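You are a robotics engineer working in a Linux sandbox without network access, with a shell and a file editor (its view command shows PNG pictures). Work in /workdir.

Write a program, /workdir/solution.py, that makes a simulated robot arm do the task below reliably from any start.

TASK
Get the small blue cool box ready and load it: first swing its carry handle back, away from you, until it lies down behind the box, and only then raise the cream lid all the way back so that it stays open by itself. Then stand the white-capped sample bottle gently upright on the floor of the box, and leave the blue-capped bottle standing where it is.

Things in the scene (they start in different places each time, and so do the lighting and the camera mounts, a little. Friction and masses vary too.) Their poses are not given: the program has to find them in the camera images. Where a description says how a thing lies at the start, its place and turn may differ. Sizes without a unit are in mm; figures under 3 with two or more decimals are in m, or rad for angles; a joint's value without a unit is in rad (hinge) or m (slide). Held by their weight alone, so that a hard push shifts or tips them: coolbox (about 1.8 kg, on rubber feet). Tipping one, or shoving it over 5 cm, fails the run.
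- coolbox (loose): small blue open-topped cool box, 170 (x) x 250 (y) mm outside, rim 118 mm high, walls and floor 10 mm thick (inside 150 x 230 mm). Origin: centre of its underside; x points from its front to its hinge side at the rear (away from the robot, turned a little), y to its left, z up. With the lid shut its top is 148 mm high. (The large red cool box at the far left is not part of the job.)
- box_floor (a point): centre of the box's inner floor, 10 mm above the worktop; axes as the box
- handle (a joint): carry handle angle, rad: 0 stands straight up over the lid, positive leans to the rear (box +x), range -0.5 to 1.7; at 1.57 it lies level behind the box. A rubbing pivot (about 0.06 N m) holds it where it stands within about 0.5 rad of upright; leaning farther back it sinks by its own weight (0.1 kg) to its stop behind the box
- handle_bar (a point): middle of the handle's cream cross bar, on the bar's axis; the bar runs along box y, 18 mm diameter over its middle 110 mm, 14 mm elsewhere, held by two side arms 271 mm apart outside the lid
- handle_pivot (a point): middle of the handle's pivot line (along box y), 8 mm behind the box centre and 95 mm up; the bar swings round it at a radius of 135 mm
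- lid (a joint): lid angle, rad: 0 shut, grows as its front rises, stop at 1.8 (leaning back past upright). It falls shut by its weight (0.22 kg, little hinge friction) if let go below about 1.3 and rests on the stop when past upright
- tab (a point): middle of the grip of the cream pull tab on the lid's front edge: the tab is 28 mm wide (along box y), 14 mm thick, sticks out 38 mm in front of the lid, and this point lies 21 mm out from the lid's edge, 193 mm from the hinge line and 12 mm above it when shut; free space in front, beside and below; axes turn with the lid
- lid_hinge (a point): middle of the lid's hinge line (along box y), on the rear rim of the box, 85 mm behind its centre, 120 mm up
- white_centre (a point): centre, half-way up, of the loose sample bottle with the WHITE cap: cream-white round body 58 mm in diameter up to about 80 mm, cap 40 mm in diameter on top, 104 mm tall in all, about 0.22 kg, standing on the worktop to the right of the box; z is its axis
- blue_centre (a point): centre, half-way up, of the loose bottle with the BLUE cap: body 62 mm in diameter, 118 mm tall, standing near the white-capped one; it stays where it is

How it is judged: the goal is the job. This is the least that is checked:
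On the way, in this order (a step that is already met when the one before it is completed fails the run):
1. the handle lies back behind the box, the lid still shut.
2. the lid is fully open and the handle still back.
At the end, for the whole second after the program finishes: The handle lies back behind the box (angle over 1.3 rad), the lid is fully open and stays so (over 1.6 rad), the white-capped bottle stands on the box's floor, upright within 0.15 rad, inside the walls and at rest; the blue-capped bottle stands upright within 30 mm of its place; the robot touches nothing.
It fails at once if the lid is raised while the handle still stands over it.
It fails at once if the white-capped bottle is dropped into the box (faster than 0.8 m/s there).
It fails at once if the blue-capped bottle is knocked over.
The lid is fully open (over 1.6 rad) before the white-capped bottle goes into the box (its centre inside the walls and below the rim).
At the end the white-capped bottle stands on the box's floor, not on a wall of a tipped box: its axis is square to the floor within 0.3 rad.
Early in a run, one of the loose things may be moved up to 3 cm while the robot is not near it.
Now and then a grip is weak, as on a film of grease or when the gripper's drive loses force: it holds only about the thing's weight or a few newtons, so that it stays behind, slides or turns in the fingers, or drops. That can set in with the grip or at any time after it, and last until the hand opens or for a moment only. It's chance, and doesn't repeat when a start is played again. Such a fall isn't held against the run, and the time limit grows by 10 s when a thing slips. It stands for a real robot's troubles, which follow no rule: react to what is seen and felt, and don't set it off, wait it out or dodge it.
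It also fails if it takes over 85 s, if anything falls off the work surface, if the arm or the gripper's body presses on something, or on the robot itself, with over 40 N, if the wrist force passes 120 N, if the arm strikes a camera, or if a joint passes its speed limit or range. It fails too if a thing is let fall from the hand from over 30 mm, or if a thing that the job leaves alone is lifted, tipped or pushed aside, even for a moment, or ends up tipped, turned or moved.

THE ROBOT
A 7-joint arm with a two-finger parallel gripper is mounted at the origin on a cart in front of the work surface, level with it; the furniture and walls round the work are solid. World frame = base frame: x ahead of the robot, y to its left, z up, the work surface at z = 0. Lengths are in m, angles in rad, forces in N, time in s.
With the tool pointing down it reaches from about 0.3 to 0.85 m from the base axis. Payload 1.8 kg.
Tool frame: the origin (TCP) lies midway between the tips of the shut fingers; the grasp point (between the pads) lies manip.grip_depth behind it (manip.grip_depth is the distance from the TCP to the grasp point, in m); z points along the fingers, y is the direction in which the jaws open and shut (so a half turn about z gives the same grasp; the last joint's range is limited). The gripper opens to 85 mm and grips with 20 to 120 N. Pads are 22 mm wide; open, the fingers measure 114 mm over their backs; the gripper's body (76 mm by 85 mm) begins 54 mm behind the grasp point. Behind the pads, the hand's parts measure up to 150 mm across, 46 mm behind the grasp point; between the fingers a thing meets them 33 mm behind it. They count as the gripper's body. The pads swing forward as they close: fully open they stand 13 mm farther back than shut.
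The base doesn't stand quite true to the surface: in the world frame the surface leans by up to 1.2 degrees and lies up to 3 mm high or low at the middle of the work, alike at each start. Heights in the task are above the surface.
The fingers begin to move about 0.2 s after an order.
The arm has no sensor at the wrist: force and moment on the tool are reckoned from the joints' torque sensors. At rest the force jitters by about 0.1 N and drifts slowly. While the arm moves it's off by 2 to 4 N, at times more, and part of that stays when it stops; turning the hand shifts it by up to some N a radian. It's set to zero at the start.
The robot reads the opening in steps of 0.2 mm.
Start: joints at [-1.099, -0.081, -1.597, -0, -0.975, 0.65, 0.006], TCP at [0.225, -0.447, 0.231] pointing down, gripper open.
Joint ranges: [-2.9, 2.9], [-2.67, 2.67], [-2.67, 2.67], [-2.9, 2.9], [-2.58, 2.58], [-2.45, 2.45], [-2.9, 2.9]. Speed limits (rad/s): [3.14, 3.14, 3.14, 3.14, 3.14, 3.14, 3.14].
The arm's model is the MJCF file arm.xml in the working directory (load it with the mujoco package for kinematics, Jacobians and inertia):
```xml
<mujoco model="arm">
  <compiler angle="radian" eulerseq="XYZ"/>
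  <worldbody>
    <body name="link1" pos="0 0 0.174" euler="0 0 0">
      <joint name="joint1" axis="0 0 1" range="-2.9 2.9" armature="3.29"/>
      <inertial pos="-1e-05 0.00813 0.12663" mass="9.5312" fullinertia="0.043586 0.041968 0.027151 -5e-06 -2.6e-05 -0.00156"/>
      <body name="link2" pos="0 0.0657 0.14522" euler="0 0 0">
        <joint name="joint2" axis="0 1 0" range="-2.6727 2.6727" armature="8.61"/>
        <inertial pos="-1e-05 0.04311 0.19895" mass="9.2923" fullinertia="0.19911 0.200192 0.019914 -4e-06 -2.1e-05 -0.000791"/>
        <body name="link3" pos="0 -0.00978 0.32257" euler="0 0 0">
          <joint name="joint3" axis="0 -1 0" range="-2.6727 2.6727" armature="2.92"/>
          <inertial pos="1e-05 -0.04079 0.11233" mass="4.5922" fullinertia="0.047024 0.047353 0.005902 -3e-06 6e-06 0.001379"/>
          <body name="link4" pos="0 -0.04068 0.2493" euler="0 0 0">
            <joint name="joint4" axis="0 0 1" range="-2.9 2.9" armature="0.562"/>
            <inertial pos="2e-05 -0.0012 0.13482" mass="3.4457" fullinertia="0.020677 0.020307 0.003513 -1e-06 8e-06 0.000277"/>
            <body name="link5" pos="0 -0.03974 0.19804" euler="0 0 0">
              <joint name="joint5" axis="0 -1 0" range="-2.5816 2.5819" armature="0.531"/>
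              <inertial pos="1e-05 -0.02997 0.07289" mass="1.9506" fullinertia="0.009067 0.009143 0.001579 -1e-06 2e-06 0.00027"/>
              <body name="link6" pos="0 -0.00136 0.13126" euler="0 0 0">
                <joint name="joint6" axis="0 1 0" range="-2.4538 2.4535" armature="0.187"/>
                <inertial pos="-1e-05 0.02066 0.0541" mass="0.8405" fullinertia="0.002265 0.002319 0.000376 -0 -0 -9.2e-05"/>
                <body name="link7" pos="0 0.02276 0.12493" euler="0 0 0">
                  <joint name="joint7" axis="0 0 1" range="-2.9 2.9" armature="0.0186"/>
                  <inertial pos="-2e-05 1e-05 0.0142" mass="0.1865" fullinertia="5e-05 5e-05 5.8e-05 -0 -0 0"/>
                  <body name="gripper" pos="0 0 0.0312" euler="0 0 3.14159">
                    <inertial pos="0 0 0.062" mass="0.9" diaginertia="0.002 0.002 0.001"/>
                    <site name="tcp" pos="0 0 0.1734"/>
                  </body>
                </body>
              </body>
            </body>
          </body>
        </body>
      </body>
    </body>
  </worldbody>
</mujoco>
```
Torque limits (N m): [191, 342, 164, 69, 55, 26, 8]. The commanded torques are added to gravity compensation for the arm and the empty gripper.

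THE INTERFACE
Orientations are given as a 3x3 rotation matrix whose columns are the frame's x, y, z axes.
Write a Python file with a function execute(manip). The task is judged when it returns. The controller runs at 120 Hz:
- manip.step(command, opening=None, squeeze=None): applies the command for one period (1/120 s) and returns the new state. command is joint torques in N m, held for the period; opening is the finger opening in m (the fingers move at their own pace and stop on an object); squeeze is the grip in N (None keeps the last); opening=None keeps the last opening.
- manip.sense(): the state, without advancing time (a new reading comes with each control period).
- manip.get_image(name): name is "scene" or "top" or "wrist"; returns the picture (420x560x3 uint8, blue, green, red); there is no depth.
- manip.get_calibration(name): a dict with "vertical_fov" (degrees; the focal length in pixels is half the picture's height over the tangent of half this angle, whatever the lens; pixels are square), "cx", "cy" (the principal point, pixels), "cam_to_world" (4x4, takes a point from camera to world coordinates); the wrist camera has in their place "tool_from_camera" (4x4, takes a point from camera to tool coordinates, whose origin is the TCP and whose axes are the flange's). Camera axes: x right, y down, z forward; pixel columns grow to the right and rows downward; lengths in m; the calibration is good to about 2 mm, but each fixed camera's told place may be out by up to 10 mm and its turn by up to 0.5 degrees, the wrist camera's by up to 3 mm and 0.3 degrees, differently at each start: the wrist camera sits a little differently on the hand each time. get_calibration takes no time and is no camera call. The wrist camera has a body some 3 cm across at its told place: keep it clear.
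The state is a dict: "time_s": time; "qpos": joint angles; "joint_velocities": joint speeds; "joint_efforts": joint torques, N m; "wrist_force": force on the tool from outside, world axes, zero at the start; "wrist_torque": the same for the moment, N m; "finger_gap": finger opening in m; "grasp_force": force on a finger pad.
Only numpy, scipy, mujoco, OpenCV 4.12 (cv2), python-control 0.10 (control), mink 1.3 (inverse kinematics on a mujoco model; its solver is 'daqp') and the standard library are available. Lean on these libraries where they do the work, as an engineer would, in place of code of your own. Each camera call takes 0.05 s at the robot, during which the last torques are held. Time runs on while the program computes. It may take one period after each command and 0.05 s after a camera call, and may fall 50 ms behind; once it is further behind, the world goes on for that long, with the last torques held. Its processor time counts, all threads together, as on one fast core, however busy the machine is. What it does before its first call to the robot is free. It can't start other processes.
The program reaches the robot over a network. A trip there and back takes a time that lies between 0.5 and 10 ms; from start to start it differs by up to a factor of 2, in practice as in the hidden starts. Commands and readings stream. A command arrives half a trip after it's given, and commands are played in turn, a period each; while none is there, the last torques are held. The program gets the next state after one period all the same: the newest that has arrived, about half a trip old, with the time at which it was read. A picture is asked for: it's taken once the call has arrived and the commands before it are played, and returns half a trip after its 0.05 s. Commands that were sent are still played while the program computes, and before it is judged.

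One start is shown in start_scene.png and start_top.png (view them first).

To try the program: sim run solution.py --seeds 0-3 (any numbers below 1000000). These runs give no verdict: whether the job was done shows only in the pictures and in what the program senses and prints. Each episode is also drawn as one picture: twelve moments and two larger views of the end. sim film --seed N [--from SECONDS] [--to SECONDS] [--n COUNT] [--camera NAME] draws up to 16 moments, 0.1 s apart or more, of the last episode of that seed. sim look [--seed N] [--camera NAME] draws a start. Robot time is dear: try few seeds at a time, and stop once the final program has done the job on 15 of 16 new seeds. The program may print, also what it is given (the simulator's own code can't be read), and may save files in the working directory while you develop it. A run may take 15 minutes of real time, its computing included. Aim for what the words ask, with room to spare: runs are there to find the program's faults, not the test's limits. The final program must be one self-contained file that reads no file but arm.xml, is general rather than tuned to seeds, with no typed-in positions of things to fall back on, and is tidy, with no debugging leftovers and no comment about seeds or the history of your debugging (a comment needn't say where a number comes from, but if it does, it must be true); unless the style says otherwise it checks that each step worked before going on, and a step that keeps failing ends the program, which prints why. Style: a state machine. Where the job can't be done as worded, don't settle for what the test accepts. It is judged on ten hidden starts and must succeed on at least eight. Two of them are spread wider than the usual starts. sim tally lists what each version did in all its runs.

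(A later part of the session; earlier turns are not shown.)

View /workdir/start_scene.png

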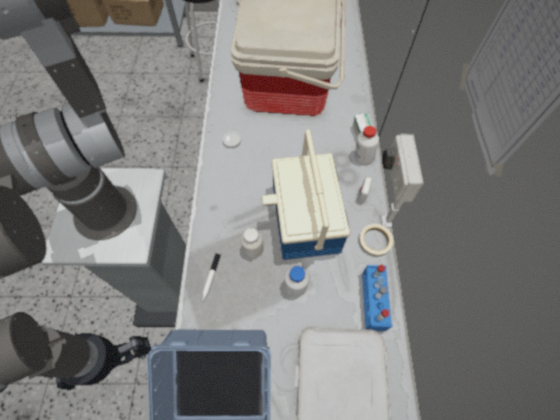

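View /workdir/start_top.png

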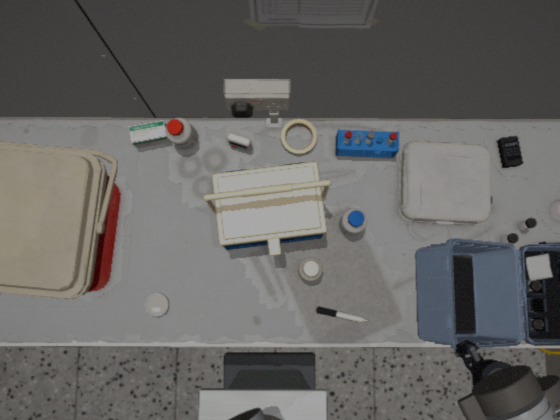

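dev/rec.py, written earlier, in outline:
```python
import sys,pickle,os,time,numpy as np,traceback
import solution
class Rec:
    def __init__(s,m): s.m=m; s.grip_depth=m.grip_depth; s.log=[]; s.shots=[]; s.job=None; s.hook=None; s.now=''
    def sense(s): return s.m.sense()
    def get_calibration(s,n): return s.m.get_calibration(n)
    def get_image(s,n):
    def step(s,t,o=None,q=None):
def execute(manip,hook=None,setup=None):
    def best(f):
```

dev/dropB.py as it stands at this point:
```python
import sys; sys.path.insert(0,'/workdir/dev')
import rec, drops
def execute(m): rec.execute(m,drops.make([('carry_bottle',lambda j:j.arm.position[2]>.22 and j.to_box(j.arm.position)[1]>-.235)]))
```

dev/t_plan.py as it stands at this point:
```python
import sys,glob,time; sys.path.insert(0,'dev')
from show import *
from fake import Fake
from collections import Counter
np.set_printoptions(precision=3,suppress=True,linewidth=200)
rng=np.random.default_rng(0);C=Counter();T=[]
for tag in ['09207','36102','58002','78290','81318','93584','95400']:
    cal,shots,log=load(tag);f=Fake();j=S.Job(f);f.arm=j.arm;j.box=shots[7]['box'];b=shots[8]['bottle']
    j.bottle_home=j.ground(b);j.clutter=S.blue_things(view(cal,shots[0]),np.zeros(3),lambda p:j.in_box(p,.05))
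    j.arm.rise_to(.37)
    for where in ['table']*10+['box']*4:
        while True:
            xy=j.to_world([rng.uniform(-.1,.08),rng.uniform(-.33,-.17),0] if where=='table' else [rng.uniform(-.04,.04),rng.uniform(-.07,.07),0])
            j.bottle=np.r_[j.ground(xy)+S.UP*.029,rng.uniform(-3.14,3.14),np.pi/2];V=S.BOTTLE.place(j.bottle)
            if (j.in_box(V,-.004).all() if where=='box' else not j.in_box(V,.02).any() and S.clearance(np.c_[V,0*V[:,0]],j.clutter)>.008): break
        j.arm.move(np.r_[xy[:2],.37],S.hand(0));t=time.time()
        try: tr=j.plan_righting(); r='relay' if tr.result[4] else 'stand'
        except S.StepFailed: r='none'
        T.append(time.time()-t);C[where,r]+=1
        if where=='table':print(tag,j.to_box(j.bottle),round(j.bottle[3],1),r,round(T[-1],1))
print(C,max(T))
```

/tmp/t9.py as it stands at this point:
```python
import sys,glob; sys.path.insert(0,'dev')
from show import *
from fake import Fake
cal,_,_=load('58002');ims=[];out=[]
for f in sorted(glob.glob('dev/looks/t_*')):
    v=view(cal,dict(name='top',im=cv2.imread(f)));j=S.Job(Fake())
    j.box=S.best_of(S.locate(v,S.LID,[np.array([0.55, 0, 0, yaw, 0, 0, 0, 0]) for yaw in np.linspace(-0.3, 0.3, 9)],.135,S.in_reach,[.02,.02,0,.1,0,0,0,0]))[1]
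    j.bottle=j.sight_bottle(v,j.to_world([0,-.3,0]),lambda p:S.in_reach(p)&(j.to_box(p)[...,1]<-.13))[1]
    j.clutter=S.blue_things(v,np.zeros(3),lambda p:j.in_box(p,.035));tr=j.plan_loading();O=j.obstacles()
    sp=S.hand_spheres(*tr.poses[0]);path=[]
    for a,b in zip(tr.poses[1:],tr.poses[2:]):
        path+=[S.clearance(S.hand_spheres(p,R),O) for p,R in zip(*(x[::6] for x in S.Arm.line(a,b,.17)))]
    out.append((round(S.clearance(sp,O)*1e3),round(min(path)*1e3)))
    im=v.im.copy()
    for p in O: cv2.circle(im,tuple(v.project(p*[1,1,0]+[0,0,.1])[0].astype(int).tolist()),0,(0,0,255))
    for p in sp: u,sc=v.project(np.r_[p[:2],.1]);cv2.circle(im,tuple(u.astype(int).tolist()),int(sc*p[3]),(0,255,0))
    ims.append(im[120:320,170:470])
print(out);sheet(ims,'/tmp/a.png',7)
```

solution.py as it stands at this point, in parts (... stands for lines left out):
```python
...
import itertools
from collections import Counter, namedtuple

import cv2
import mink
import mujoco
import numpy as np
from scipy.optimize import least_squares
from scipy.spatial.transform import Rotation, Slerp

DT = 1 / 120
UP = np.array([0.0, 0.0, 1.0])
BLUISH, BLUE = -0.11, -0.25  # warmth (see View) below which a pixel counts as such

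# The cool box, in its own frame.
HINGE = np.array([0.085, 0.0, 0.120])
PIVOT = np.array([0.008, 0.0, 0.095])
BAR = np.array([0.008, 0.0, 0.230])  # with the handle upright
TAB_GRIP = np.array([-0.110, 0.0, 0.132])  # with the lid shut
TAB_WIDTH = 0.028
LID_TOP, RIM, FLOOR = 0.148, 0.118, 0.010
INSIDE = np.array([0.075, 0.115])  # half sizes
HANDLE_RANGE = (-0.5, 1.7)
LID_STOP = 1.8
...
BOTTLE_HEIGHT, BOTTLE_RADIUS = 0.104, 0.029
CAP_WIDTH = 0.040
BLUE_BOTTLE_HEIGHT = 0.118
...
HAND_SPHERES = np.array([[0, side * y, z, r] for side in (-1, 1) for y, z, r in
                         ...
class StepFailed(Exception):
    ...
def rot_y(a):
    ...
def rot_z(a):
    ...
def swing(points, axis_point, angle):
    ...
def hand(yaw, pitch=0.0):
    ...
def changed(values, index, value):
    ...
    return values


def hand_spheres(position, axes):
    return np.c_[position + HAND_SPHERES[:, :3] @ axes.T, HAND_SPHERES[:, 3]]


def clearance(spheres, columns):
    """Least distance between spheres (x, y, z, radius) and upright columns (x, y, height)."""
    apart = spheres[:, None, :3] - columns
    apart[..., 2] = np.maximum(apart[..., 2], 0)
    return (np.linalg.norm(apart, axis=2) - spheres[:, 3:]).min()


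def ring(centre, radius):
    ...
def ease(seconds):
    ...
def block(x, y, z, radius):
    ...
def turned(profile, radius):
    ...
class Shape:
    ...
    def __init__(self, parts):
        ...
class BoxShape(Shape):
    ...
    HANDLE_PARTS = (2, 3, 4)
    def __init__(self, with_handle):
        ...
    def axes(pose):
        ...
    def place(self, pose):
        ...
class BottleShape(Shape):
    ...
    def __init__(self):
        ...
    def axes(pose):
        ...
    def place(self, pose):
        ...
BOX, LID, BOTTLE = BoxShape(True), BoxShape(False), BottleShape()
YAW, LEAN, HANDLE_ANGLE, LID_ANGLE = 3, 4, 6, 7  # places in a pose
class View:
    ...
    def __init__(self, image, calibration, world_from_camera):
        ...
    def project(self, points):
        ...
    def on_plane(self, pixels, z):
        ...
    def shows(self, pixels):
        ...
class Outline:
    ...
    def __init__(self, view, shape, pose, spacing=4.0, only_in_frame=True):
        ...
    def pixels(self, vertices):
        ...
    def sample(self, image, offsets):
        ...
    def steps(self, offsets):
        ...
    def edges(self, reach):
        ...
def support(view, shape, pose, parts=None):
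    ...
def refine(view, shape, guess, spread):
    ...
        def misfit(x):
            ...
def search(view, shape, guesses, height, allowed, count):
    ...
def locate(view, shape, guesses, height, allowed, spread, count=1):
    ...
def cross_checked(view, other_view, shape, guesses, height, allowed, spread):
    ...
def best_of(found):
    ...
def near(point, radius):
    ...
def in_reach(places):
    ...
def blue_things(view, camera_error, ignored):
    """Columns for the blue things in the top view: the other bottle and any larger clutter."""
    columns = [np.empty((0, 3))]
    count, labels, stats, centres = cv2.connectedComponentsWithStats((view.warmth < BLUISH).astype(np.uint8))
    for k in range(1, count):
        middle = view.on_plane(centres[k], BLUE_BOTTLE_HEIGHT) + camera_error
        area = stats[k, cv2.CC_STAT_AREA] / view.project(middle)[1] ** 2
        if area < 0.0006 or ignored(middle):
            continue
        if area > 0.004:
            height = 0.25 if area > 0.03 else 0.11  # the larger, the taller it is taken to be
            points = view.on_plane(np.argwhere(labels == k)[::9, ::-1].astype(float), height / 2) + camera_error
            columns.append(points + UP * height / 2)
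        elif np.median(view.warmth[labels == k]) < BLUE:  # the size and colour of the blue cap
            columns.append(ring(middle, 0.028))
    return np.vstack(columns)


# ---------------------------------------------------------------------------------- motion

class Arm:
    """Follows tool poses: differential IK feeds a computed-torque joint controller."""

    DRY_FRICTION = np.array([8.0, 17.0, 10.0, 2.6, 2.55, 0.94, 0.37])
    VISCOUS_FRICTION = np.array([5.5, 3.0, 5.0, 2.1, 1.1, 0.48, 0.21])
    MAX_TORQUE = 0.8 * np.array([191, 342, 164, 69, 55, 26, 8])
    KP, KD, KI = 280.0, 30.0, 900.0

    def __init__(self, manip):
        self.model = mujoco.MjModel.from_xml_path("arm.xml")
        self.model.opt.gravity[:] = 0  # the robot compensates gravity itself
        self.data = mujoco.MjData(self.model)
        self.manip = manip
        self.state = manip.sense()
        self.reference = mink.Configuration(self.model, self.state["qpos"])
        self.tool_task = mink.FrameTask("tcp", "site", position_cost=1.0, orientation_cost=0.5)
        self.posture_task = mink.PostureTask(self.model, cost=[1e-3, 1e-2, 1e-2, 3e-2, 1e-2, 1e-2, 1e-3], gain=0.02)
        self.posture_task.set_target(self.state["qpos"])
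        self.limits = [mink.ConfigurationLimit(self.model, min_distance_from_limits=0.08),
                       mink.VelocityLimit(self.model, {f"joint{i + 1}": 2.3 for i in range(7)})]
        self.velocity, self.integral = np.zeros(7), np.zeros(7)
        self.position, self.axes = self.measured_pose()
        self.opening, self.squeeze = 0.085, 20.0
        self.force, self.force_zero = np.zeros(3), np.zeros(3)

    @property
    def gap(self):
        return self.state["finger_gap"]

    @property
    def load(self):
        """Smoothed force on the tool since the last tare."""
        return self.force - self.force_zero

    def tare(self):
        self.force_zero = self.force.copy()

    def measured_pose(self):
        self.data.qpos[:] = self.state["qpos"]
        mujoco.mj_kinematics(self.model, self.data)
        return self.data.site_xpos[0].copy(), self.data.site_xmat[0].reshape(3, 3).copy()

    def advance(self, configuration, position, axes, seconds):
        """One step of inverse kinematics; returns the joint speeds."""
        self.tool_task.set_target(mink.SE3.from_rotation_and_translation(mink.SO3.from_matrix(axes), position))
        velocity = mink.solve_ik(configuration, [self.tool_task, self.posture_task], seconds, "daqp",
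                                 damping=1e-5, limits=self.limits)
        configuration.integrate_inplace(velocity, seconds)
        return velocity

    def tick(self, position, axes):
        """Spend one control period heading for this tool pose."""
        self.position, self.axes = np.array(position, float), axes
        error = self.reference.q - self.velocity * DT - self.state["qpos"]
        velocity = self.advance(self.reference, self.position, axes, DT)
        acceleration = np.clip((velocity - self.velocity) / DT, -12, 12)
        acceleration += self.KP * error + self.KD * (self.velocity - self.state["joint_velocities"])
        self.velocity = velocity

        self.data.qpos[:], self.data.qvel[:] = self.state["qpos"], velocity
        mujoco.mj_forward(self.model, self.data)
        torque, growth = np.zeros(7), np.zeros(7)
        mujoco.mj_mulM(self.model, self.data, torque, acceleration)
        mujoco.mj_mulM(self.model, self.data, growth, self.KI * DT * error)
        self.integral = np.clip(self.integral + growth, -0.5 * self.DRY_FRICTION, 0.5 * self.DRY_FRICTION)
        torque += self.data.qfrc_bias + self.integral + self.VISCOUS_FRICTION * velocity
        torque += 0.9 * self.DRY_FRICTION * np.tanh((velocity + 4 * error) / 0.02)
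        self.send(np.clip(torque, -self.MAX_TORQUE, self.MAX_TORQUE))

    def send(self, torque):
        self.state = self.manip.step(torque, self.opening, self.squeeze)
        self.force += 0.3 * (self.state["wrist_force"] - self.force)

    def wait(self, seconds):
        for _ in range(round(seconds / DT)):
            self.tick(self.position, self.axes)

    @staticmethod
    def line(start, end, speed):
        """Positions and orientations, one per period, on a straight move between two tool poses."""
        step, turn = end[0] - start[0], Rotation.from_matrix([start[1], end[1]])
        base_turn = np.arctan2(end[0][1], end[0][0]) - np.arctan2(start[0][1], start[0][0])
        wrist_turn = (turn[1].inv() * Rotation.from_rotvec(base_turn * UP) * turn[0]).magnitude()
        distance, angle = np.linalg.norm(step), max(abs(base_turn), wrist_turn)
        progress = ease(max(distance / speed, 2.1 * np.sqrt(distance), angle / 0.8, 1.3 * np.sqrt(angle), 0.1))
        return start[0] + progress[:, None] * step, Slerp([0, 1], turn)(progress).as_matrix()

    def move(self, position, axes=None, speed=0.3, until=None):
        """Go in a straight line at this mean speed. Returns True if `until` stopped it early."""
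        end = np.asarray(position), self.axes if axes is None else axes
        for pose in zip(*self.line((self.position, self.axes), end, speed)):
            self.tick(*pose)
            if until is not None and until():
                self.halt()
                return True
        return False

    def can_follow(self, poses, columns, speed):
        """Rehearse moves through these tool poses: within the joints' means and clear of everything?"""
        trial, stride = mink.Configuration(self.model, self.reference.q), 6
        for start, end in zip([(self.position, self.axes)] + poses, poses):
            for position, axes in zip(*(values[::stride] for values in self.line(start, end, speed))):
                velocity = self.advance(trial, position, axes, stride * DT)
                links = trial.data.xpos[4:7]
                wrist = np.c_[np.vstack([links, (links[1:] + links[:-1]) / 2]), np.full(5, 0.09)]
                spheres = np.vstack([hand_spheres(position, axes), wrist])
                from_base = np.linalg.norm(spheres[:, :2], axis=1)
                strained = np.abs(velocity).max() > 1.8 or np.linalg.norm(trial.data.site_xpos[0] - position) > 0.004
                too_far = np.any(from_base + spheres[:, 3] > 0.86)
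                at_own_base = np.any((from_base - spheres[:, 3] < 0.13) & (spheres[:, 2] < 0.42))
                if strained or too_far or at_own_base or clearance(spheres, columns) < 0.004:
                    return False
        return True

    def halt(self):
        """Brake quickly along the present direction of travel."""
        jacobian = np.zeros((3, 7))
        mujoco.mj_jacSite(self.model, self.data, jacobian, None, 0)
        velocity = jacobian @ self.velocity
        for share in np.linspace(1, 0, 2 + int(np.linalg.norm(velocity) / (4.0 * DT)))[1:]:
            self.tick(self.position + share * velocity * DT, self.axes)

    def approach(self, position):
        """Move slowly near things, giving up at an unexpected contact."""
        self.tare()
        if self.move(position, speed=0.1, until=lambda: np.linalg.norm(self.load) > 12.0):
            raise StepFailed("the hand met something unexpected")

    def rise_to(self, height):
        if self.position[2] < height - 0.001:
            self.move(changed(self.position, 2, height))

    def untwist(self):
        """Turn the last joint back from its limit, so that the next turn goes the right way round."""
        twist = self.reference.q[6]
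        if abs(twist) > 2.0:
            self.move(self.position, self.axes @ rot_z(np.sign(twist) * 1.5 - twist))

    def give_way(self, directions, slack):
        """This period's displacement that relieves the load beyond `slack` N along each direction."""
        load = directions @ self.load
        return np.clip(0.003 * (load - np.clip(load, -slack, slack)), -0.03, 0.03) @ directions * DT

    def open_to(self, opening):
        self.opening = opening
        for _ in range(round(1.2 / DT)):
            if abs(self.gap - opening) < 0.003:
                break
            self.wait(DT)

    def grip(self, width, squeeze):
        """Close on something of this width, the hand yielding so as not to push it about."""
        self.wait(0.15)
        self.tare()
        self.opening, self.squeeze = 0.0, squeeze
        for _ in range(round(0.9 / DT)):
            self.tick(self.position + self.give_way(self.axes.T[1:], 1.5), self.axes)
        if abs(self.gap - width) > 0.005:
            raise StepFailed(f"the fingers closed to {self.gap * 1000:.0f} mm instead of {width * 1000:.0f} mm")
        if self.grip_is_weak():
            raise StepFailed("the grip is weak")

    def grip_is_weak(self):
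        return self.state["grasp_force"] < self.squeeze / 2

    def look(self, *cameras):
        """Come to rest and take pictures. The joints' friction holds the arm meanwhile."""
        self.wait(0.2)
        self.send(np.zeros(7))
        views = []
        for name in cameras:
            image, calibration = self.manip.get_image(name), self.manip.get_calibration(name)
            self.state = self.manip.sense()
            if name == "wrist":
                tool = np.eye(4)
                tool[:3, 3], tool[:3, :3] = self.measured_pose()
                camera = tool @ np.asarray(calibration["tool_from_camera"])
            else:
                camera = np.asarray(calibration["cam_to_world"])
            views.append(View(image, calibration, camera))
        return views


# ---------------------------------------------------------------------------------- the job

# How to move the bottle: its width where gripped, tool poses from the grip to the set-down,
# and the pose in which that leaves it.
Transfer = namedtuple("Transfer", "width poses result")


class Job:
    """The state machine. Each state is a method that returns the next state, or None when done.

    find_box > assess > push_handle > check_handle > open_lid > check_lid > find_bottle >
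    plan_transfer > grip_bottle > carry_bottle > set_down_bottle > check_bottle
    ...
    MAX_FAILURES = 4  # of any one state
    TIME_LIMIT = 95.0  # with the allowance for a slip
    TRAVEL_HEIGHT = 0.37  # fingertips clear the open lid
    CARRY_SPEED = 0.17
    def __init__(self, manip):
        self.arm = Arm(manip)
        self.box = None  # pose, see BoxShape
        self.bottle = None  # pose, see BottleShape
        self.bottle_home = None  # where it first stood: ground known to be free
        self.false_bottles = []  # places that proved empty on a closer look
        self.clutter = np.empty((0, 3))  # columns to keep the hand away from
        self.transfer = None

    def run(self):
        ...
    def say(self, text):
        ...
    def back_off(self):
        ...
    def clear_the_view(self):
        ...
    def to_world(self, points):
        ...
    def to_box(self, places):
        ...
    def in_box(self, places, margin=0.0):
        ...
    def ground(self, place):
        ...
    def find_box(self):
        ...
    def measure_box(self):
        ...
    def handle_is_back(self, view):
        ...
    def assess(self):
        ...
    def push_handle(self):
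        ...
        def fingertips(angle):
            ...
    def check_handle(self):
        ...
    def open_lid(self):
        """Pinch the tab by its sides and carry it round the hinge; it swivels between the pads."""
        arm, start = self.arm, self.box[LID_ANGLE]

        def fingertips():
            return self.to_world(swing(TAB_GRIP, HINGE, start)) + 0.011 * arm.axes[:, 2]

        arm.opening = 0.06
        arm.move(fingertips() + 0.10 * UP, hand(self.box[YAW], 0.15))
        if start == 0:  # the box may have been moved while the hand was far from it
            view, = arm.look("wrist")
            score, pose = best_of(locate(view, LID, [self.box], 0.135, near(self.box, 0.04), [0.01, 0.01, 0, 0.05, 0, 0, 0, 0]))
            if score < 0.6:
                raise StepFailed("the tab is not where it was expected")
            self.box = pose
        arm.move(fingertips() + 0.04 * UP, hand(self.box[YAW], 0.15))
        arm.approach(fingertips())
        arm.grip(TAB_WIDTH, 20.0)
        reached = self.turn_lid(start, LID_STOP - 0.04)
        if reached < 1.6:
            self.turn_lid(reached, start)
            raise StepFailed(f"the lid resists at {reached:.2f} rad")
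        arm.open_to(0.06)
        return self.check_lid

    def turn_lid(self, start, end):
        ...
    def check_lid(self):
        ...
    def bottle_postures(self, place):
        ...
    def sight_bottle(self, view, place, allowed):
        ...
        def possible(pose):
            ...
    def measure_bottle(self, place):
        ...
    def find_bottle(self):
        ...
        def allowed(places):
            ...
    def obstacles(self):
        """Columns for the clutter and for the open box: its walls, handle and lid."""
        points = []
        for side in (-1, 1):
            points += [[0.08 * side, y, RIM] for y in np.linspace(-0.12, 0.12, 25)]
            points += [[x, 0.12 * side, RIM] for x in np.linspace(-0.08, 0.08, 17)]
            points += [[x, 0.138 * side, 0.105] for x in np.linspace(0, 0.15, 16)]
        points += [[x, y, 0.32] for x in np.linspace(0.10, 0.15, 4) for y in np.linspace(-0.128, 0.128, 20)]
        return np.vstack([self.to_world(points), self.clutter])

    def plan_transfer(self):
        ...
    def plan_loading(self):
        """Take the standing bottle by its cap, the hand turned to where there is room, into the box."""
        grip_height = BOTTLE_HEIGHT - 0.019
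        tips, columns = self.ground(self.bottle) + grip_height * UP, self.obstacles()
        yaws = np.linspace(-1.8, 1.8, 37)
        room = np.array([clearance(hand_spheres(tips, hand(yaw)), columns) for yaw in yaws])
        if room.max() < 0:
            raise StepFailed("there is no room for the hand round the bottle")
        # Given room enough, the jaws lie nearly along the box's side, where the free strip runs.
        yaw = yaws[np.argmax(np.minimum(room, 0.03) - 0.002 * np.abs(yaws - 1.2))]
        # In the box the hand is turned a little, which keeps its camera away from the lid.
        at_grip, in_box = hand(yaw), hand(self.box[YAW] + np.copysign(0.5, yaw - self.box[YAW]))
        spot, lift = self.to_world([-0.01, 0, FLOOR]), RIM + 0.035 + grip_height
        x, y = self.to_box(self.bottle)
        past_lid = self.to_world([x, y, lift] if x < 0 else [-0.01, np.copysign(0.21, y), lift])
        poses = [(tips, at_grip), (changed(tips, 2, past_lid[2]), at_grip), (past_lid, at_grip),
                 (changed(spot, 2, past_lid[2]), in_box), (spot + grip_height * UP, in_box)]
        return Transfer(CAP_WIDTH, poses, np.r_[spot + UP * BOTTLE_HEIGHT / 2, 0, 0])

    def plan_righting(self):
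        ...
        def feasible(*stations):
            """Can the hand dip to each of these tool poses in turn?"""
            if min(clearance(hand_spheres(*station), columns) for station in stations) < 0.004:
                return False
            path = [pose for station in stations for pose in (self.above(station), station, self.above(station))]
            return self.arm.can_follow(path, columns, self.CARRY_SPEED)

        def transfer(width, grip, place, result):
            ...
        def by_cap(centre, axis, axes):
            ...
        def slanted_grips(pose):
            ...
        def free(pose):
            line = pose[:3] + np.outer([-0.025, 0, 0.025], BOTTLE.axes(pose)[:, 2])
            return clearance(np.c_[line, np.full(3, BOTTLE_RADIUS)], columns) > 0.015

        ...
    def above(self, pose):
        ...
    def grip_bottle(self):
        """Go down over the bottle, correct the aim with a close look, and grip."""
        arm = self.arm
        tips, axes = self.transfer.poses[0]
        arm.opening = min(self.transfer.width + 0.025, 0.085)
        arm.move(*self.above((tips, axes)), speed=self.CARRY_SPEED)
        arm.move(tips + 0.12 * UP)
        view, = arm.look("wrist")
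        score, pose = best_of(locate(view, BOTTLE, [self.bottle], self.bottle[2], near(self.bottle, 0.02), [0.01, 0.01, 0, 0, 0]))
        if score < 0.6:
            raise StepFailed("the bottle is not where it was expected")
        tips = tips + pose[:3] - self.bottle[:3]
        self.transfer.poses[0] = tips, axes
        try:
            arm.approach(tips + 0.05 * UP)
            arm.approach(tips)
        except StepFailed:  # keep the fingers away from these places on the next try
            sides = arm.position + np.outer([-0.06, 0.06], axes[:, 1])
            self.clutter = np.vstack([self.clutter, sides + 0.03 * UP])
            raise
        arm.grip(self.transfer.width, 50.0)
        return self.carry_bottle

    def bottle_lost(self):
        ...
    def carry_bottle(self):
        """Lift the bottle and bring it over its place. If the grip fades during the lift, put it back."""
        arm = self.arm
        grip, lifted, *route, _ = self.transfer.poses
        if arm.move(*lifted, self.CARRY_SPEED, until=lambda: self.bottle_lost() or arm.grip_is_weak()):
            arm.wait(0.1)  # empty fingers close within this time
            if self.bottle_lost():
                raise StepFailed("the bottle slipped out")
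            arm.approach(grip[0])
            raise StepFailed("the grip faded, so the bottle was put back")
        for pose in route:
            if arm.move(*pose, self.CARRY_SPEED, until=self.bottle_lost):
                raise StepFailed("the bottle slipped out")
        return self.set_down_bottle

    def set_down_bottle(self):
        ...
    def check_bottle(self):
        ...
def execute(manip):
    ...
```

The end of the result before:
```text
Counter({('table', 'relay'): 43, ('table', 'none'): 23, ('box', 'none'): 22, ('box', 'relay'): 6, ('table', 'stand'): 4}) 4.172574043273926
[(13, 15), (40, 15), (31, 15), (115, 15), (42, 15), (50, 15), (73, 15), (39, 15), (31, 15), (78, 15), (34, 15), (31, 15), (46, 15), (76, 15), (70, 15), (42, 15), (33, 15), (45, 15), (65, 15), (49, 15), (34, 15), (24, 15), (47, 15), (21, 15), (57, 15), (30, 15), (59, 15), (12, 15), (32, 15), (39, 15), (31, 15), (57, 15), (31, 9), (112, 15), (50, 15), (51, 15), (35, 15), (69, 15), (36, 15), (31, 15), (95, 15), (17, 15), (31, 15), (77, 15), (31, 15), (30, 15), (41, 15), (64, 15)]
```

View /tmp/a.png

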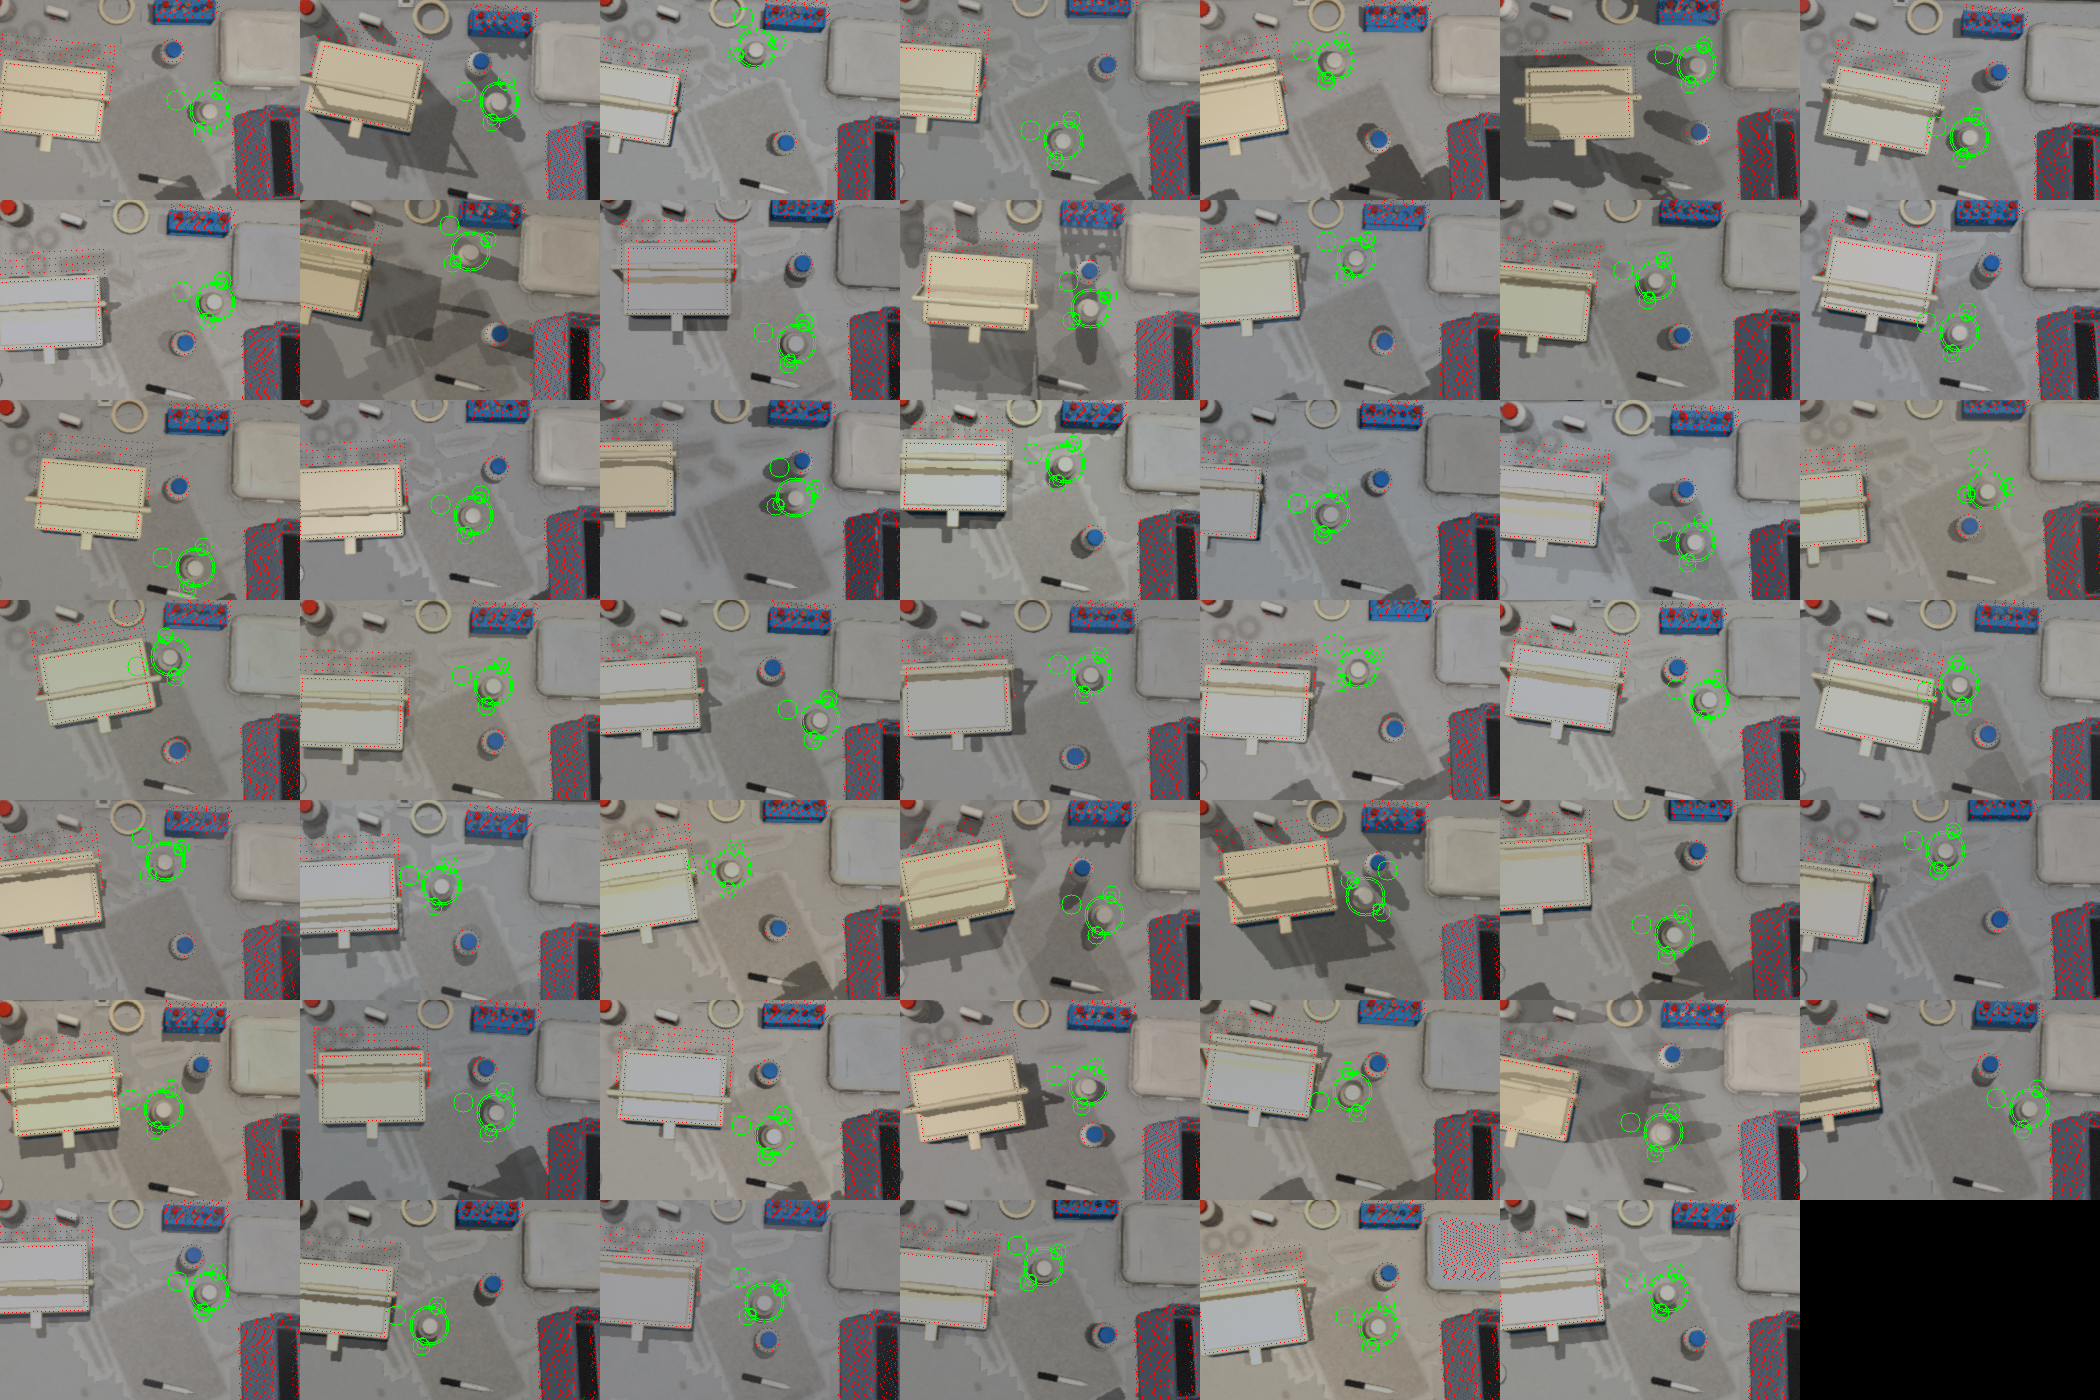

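```bash
cd /workdir; python - <<'E'
s=open('solution.py').read()
def rep(a,b):
    global s
    assert s.count(a)==1,a
    s=s.replace(a,b)
def between(a,b,new):
    global s
    i=s.index(a); j=s.index(b,i) if b else len(s); s=s[:i]+new+s[j:]
between("def clearance(","def ring",'''def clearances(spheres, columns):
    """Distance from each sphere (x, y, z, radius) to the nearest upright column (x, y, height)."""
    across = cdist(spheres[:, :2], columns[:, :2], "sqeuclidean")
    over = np.maximum(spheres[:, 2:3] - columns[:, 2], 0)
    return np.sqrt((across + over ** 2).min(axis=1)) - spheres[:, 3]


''')
rep("from scipy.spatial.transform","from scipy.spatial.distance import cdist\nfrom scipy.spatial.transform")
rep("clearance(spheres, columns) < 0.004","clearances(spheres, columns).min() < 0.004")
rep("min(clearance(hand_spheres(*station), columns) for station in stations) < 0.004","any(clearances(hand_spheres(*station), columns).min() < 0.004 for station in stations)")
rep("clearance(np.c_[line, np.full(3, BOTTLE_RADIUS)], columns) > 0.015","clearances(np.c_[line, np.full(3, BOTTLE_RADIUS)], columns).min() > 0.015")
between("        room = np.array([clearance(","        # In the box the hand",'''        room = np.array([clearances(hand_spheres(tips, hand(yaw)), columns) for yaw in yaws])
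        crowding = (np.maximum(1 - room / 0.035, 0) ** 3).sum(axis=1)
        # Given room enough, the jaws lie nearly along the box's side, where the free strip runs.
        best = np.argmin(crowding + 0.005 * np.abs(yaws - 1.2))
        if room[best].min() < -0.015:  # the columns overstate things, and the approach is guarded
            raise StepFailed("there is no room for the hand round the bottle")
        yaw = yaws[best]
''')
rep("self.clutter = np.vstack([self.clutter, sides + 0.03 * UP])","self.bumps.extend(sides + 0.03 * UP)")
rep("np.vstack([self.to_world(points), self.clutter])","np.vstack([self.to_world(points), self.clutter, *self.bumps])")
rep("        self.transfer = None\n","        self.bumps = []  # more of them, where the fingers met something\n        self.transfer = None\n")
rep("        arm.opening = 0.06\n        arm.move(fingertips()","        arm.opening = 0.052\n        arm.move(fingertips()")
open('solution.py','w').write(s)
E
sed -i 's/S\.clearance(np.c_\[V,0\*V\[:,0\]\],j.clutter)/S.clearances(np.c_[V,0*V[:,0]],j.clutter).min()/' dev/t_plan.py; python dev/t_plan.py | tail -1
sed -i 's/S\.clearance(/clr(/g; s/^cal,_,_/clr=lambda a,b:S.clearances(a,b).min()\ncal,_,_/' /tmp/t9.py; python /tmp/t9.py
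cat > dev/dropC.py <<'E'
import sys; sys.path.insert(0,'/workdir/dev')
import rec, drops
def execute(m): rec.execute(m,drops.make([('carry_bottle',lambda j:True),('set_down_bottle',lambda j:j.arm.position[2]<.235)]))
E
sim run dev/dropB.py --seeds 10 | grep -v scores| cut -c1-200;  sim run dev/dropC.py --seeds 12 | grep -v scores| cut -c1-200
```

```text
Counter({('table', 'relay'): 43, ('table', 'none'): 23, ('box', 'none'): 22, ('box', 'relay'): 6, ('table', 'stand'): 4}) 1.212425947189331
[(13, 15), (40, 15), (35, 15), (115, 15), (42, 15), (50, 15), (73, 15), (39, 15), (35, 15), (78, 15), (34, 15), (33, 15), (46, 15), (76, 15), (70, 15), (42, 15), (33, 15), (45, 15), (65, 15), (49, 15), (34, 15), (27, 9), (47, 15), (21, 15), (57, 15), (37, 15), (59, 15), (12, 9), (35, 15), (39, 15), (38, 15), (57, 15), (31, 9), (112, 15), (50, 15), (51, 15), (35, 15), (69, 15), (36, 15), (31, 15), (95, 15), (17, 15), (35, 15), (77, 15), (36, 15), (35, 15), (41, 15), (64, 15)]
seed 10: ran (55.58 s, 6.9 s of it while the program computed)
  peaks (forces smoothed over 0.04 s; joint_speed as a share of its limit): {'wrist_N': 10.73, 'joint_speed': 0.58}
  printed:
      0.00 s  find_box
      0.31 s  assess
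      3.41 s  push_handle
      8.76 s  check_handle
     10.69 s  open_lid
     18.57 s  check_lid
     20.16 s  find_bottle
     23.53 s  plan_transfer
     23.53 s  grip_bottle
     28.55 s  carry_bottle
       ** forced drop at 30.21 [ 0.4889 -0.1406  0.2386]
     30.73 s  carry_bottle failed: the bottle slipped out
     32.08 s  assess
     34.52 s  find_bottle
     38.11 s  plan_transfer
     38.11 s  plan_transfer failed: the bottle has toppled where the hand cannot get at it
     38.67 s  assess
     39.89 s  find_bottle
     43.49 s  plan_transfer
     43.49 s  plan_transfer failed: the bottle has toppled where the hand cannot get at it
     43.98 s  assess
     45.20 s  find_bottle
     48.77 s  plan_transfer
     48.77 s  plan_transfer failed: the bottle has toppled where the hand cannot get at it
     48.77 s  assess
     50.24 s  find_bottle
     53.79 s  plan_transfer
     53.79 s  plan_transfer failed: the bottle has toppled where the hand cannot get at it
     53.79 s  giving up: plan_transfer failed 4 times, last because the bottle has toppled where the hand cannot get at it
    tag 22855
seed 10 drawn, picture: /workdir/pics/film_23_10.png
1 run
seed 12: ran (55.24 s, 4.69 s of it while the program computed)
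  peaks (forces smoothed over 0.04 s; joint_speed as a share of its limit): {'wrist_N': 45.83, 'joint_speed': 0.66}
  printed:
      0.00 s  find_box
      0.31 s  assess
      3.49 s  push_handle
      8.85 s  check_handle
     10.78 s  open_lid
     18.63 s  check_lid
     20.23 s  find_bottle
     23.40 s  plan_transfer
     23.40 s  grip_bottle
     29.14 s  carry_bottle
       ** forced drop at 29.14 [ 0.6943 -0.1524  0.0951]
     29.71 s  carry_bottle failed: the hand met something unexpected
     32.33 s  assess
     35.04 s  find_bottle
     38.93 s  plan_transfer
     38.93 s  grip_bottle
     43.18 s  carry_bottle
     46.63 s  set_down_bottle
       ** forced drop at 46.98 [0.522  0.1618 0.2341]
     47.52 s  set_down_bottle failed: the bottle slipped out
     49.14 s  assess
     50.39 s  plan_transfer
     50.39 s  plan_transfer failed: the bottle has toppled where the hand cannot get at it
     51.08 s  assess
     51.44 s  plan_transfer
     51.44 s  plan_transfer failed: the bottle has toppled where the hand cannot get at it
     52.12 s  assess
     52.48 s  plan_transfer
     52.48 s  plan_transfer failed: the bottle has toppled where the hand cannot get at it
     52.48 s  assess
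     53.27 s  plan_transfer
     53.27 s  plan_transfer failed: the bottle has toppled where the hand cannot get at it
     53.27 s  giving up: plan_transfer failed 4 times, last because the bottle has toppled where the hand cannot get at it
    tag 18497
seed 12 drawn, picture: /workdir/pics/film_24_12.png
1 run
```

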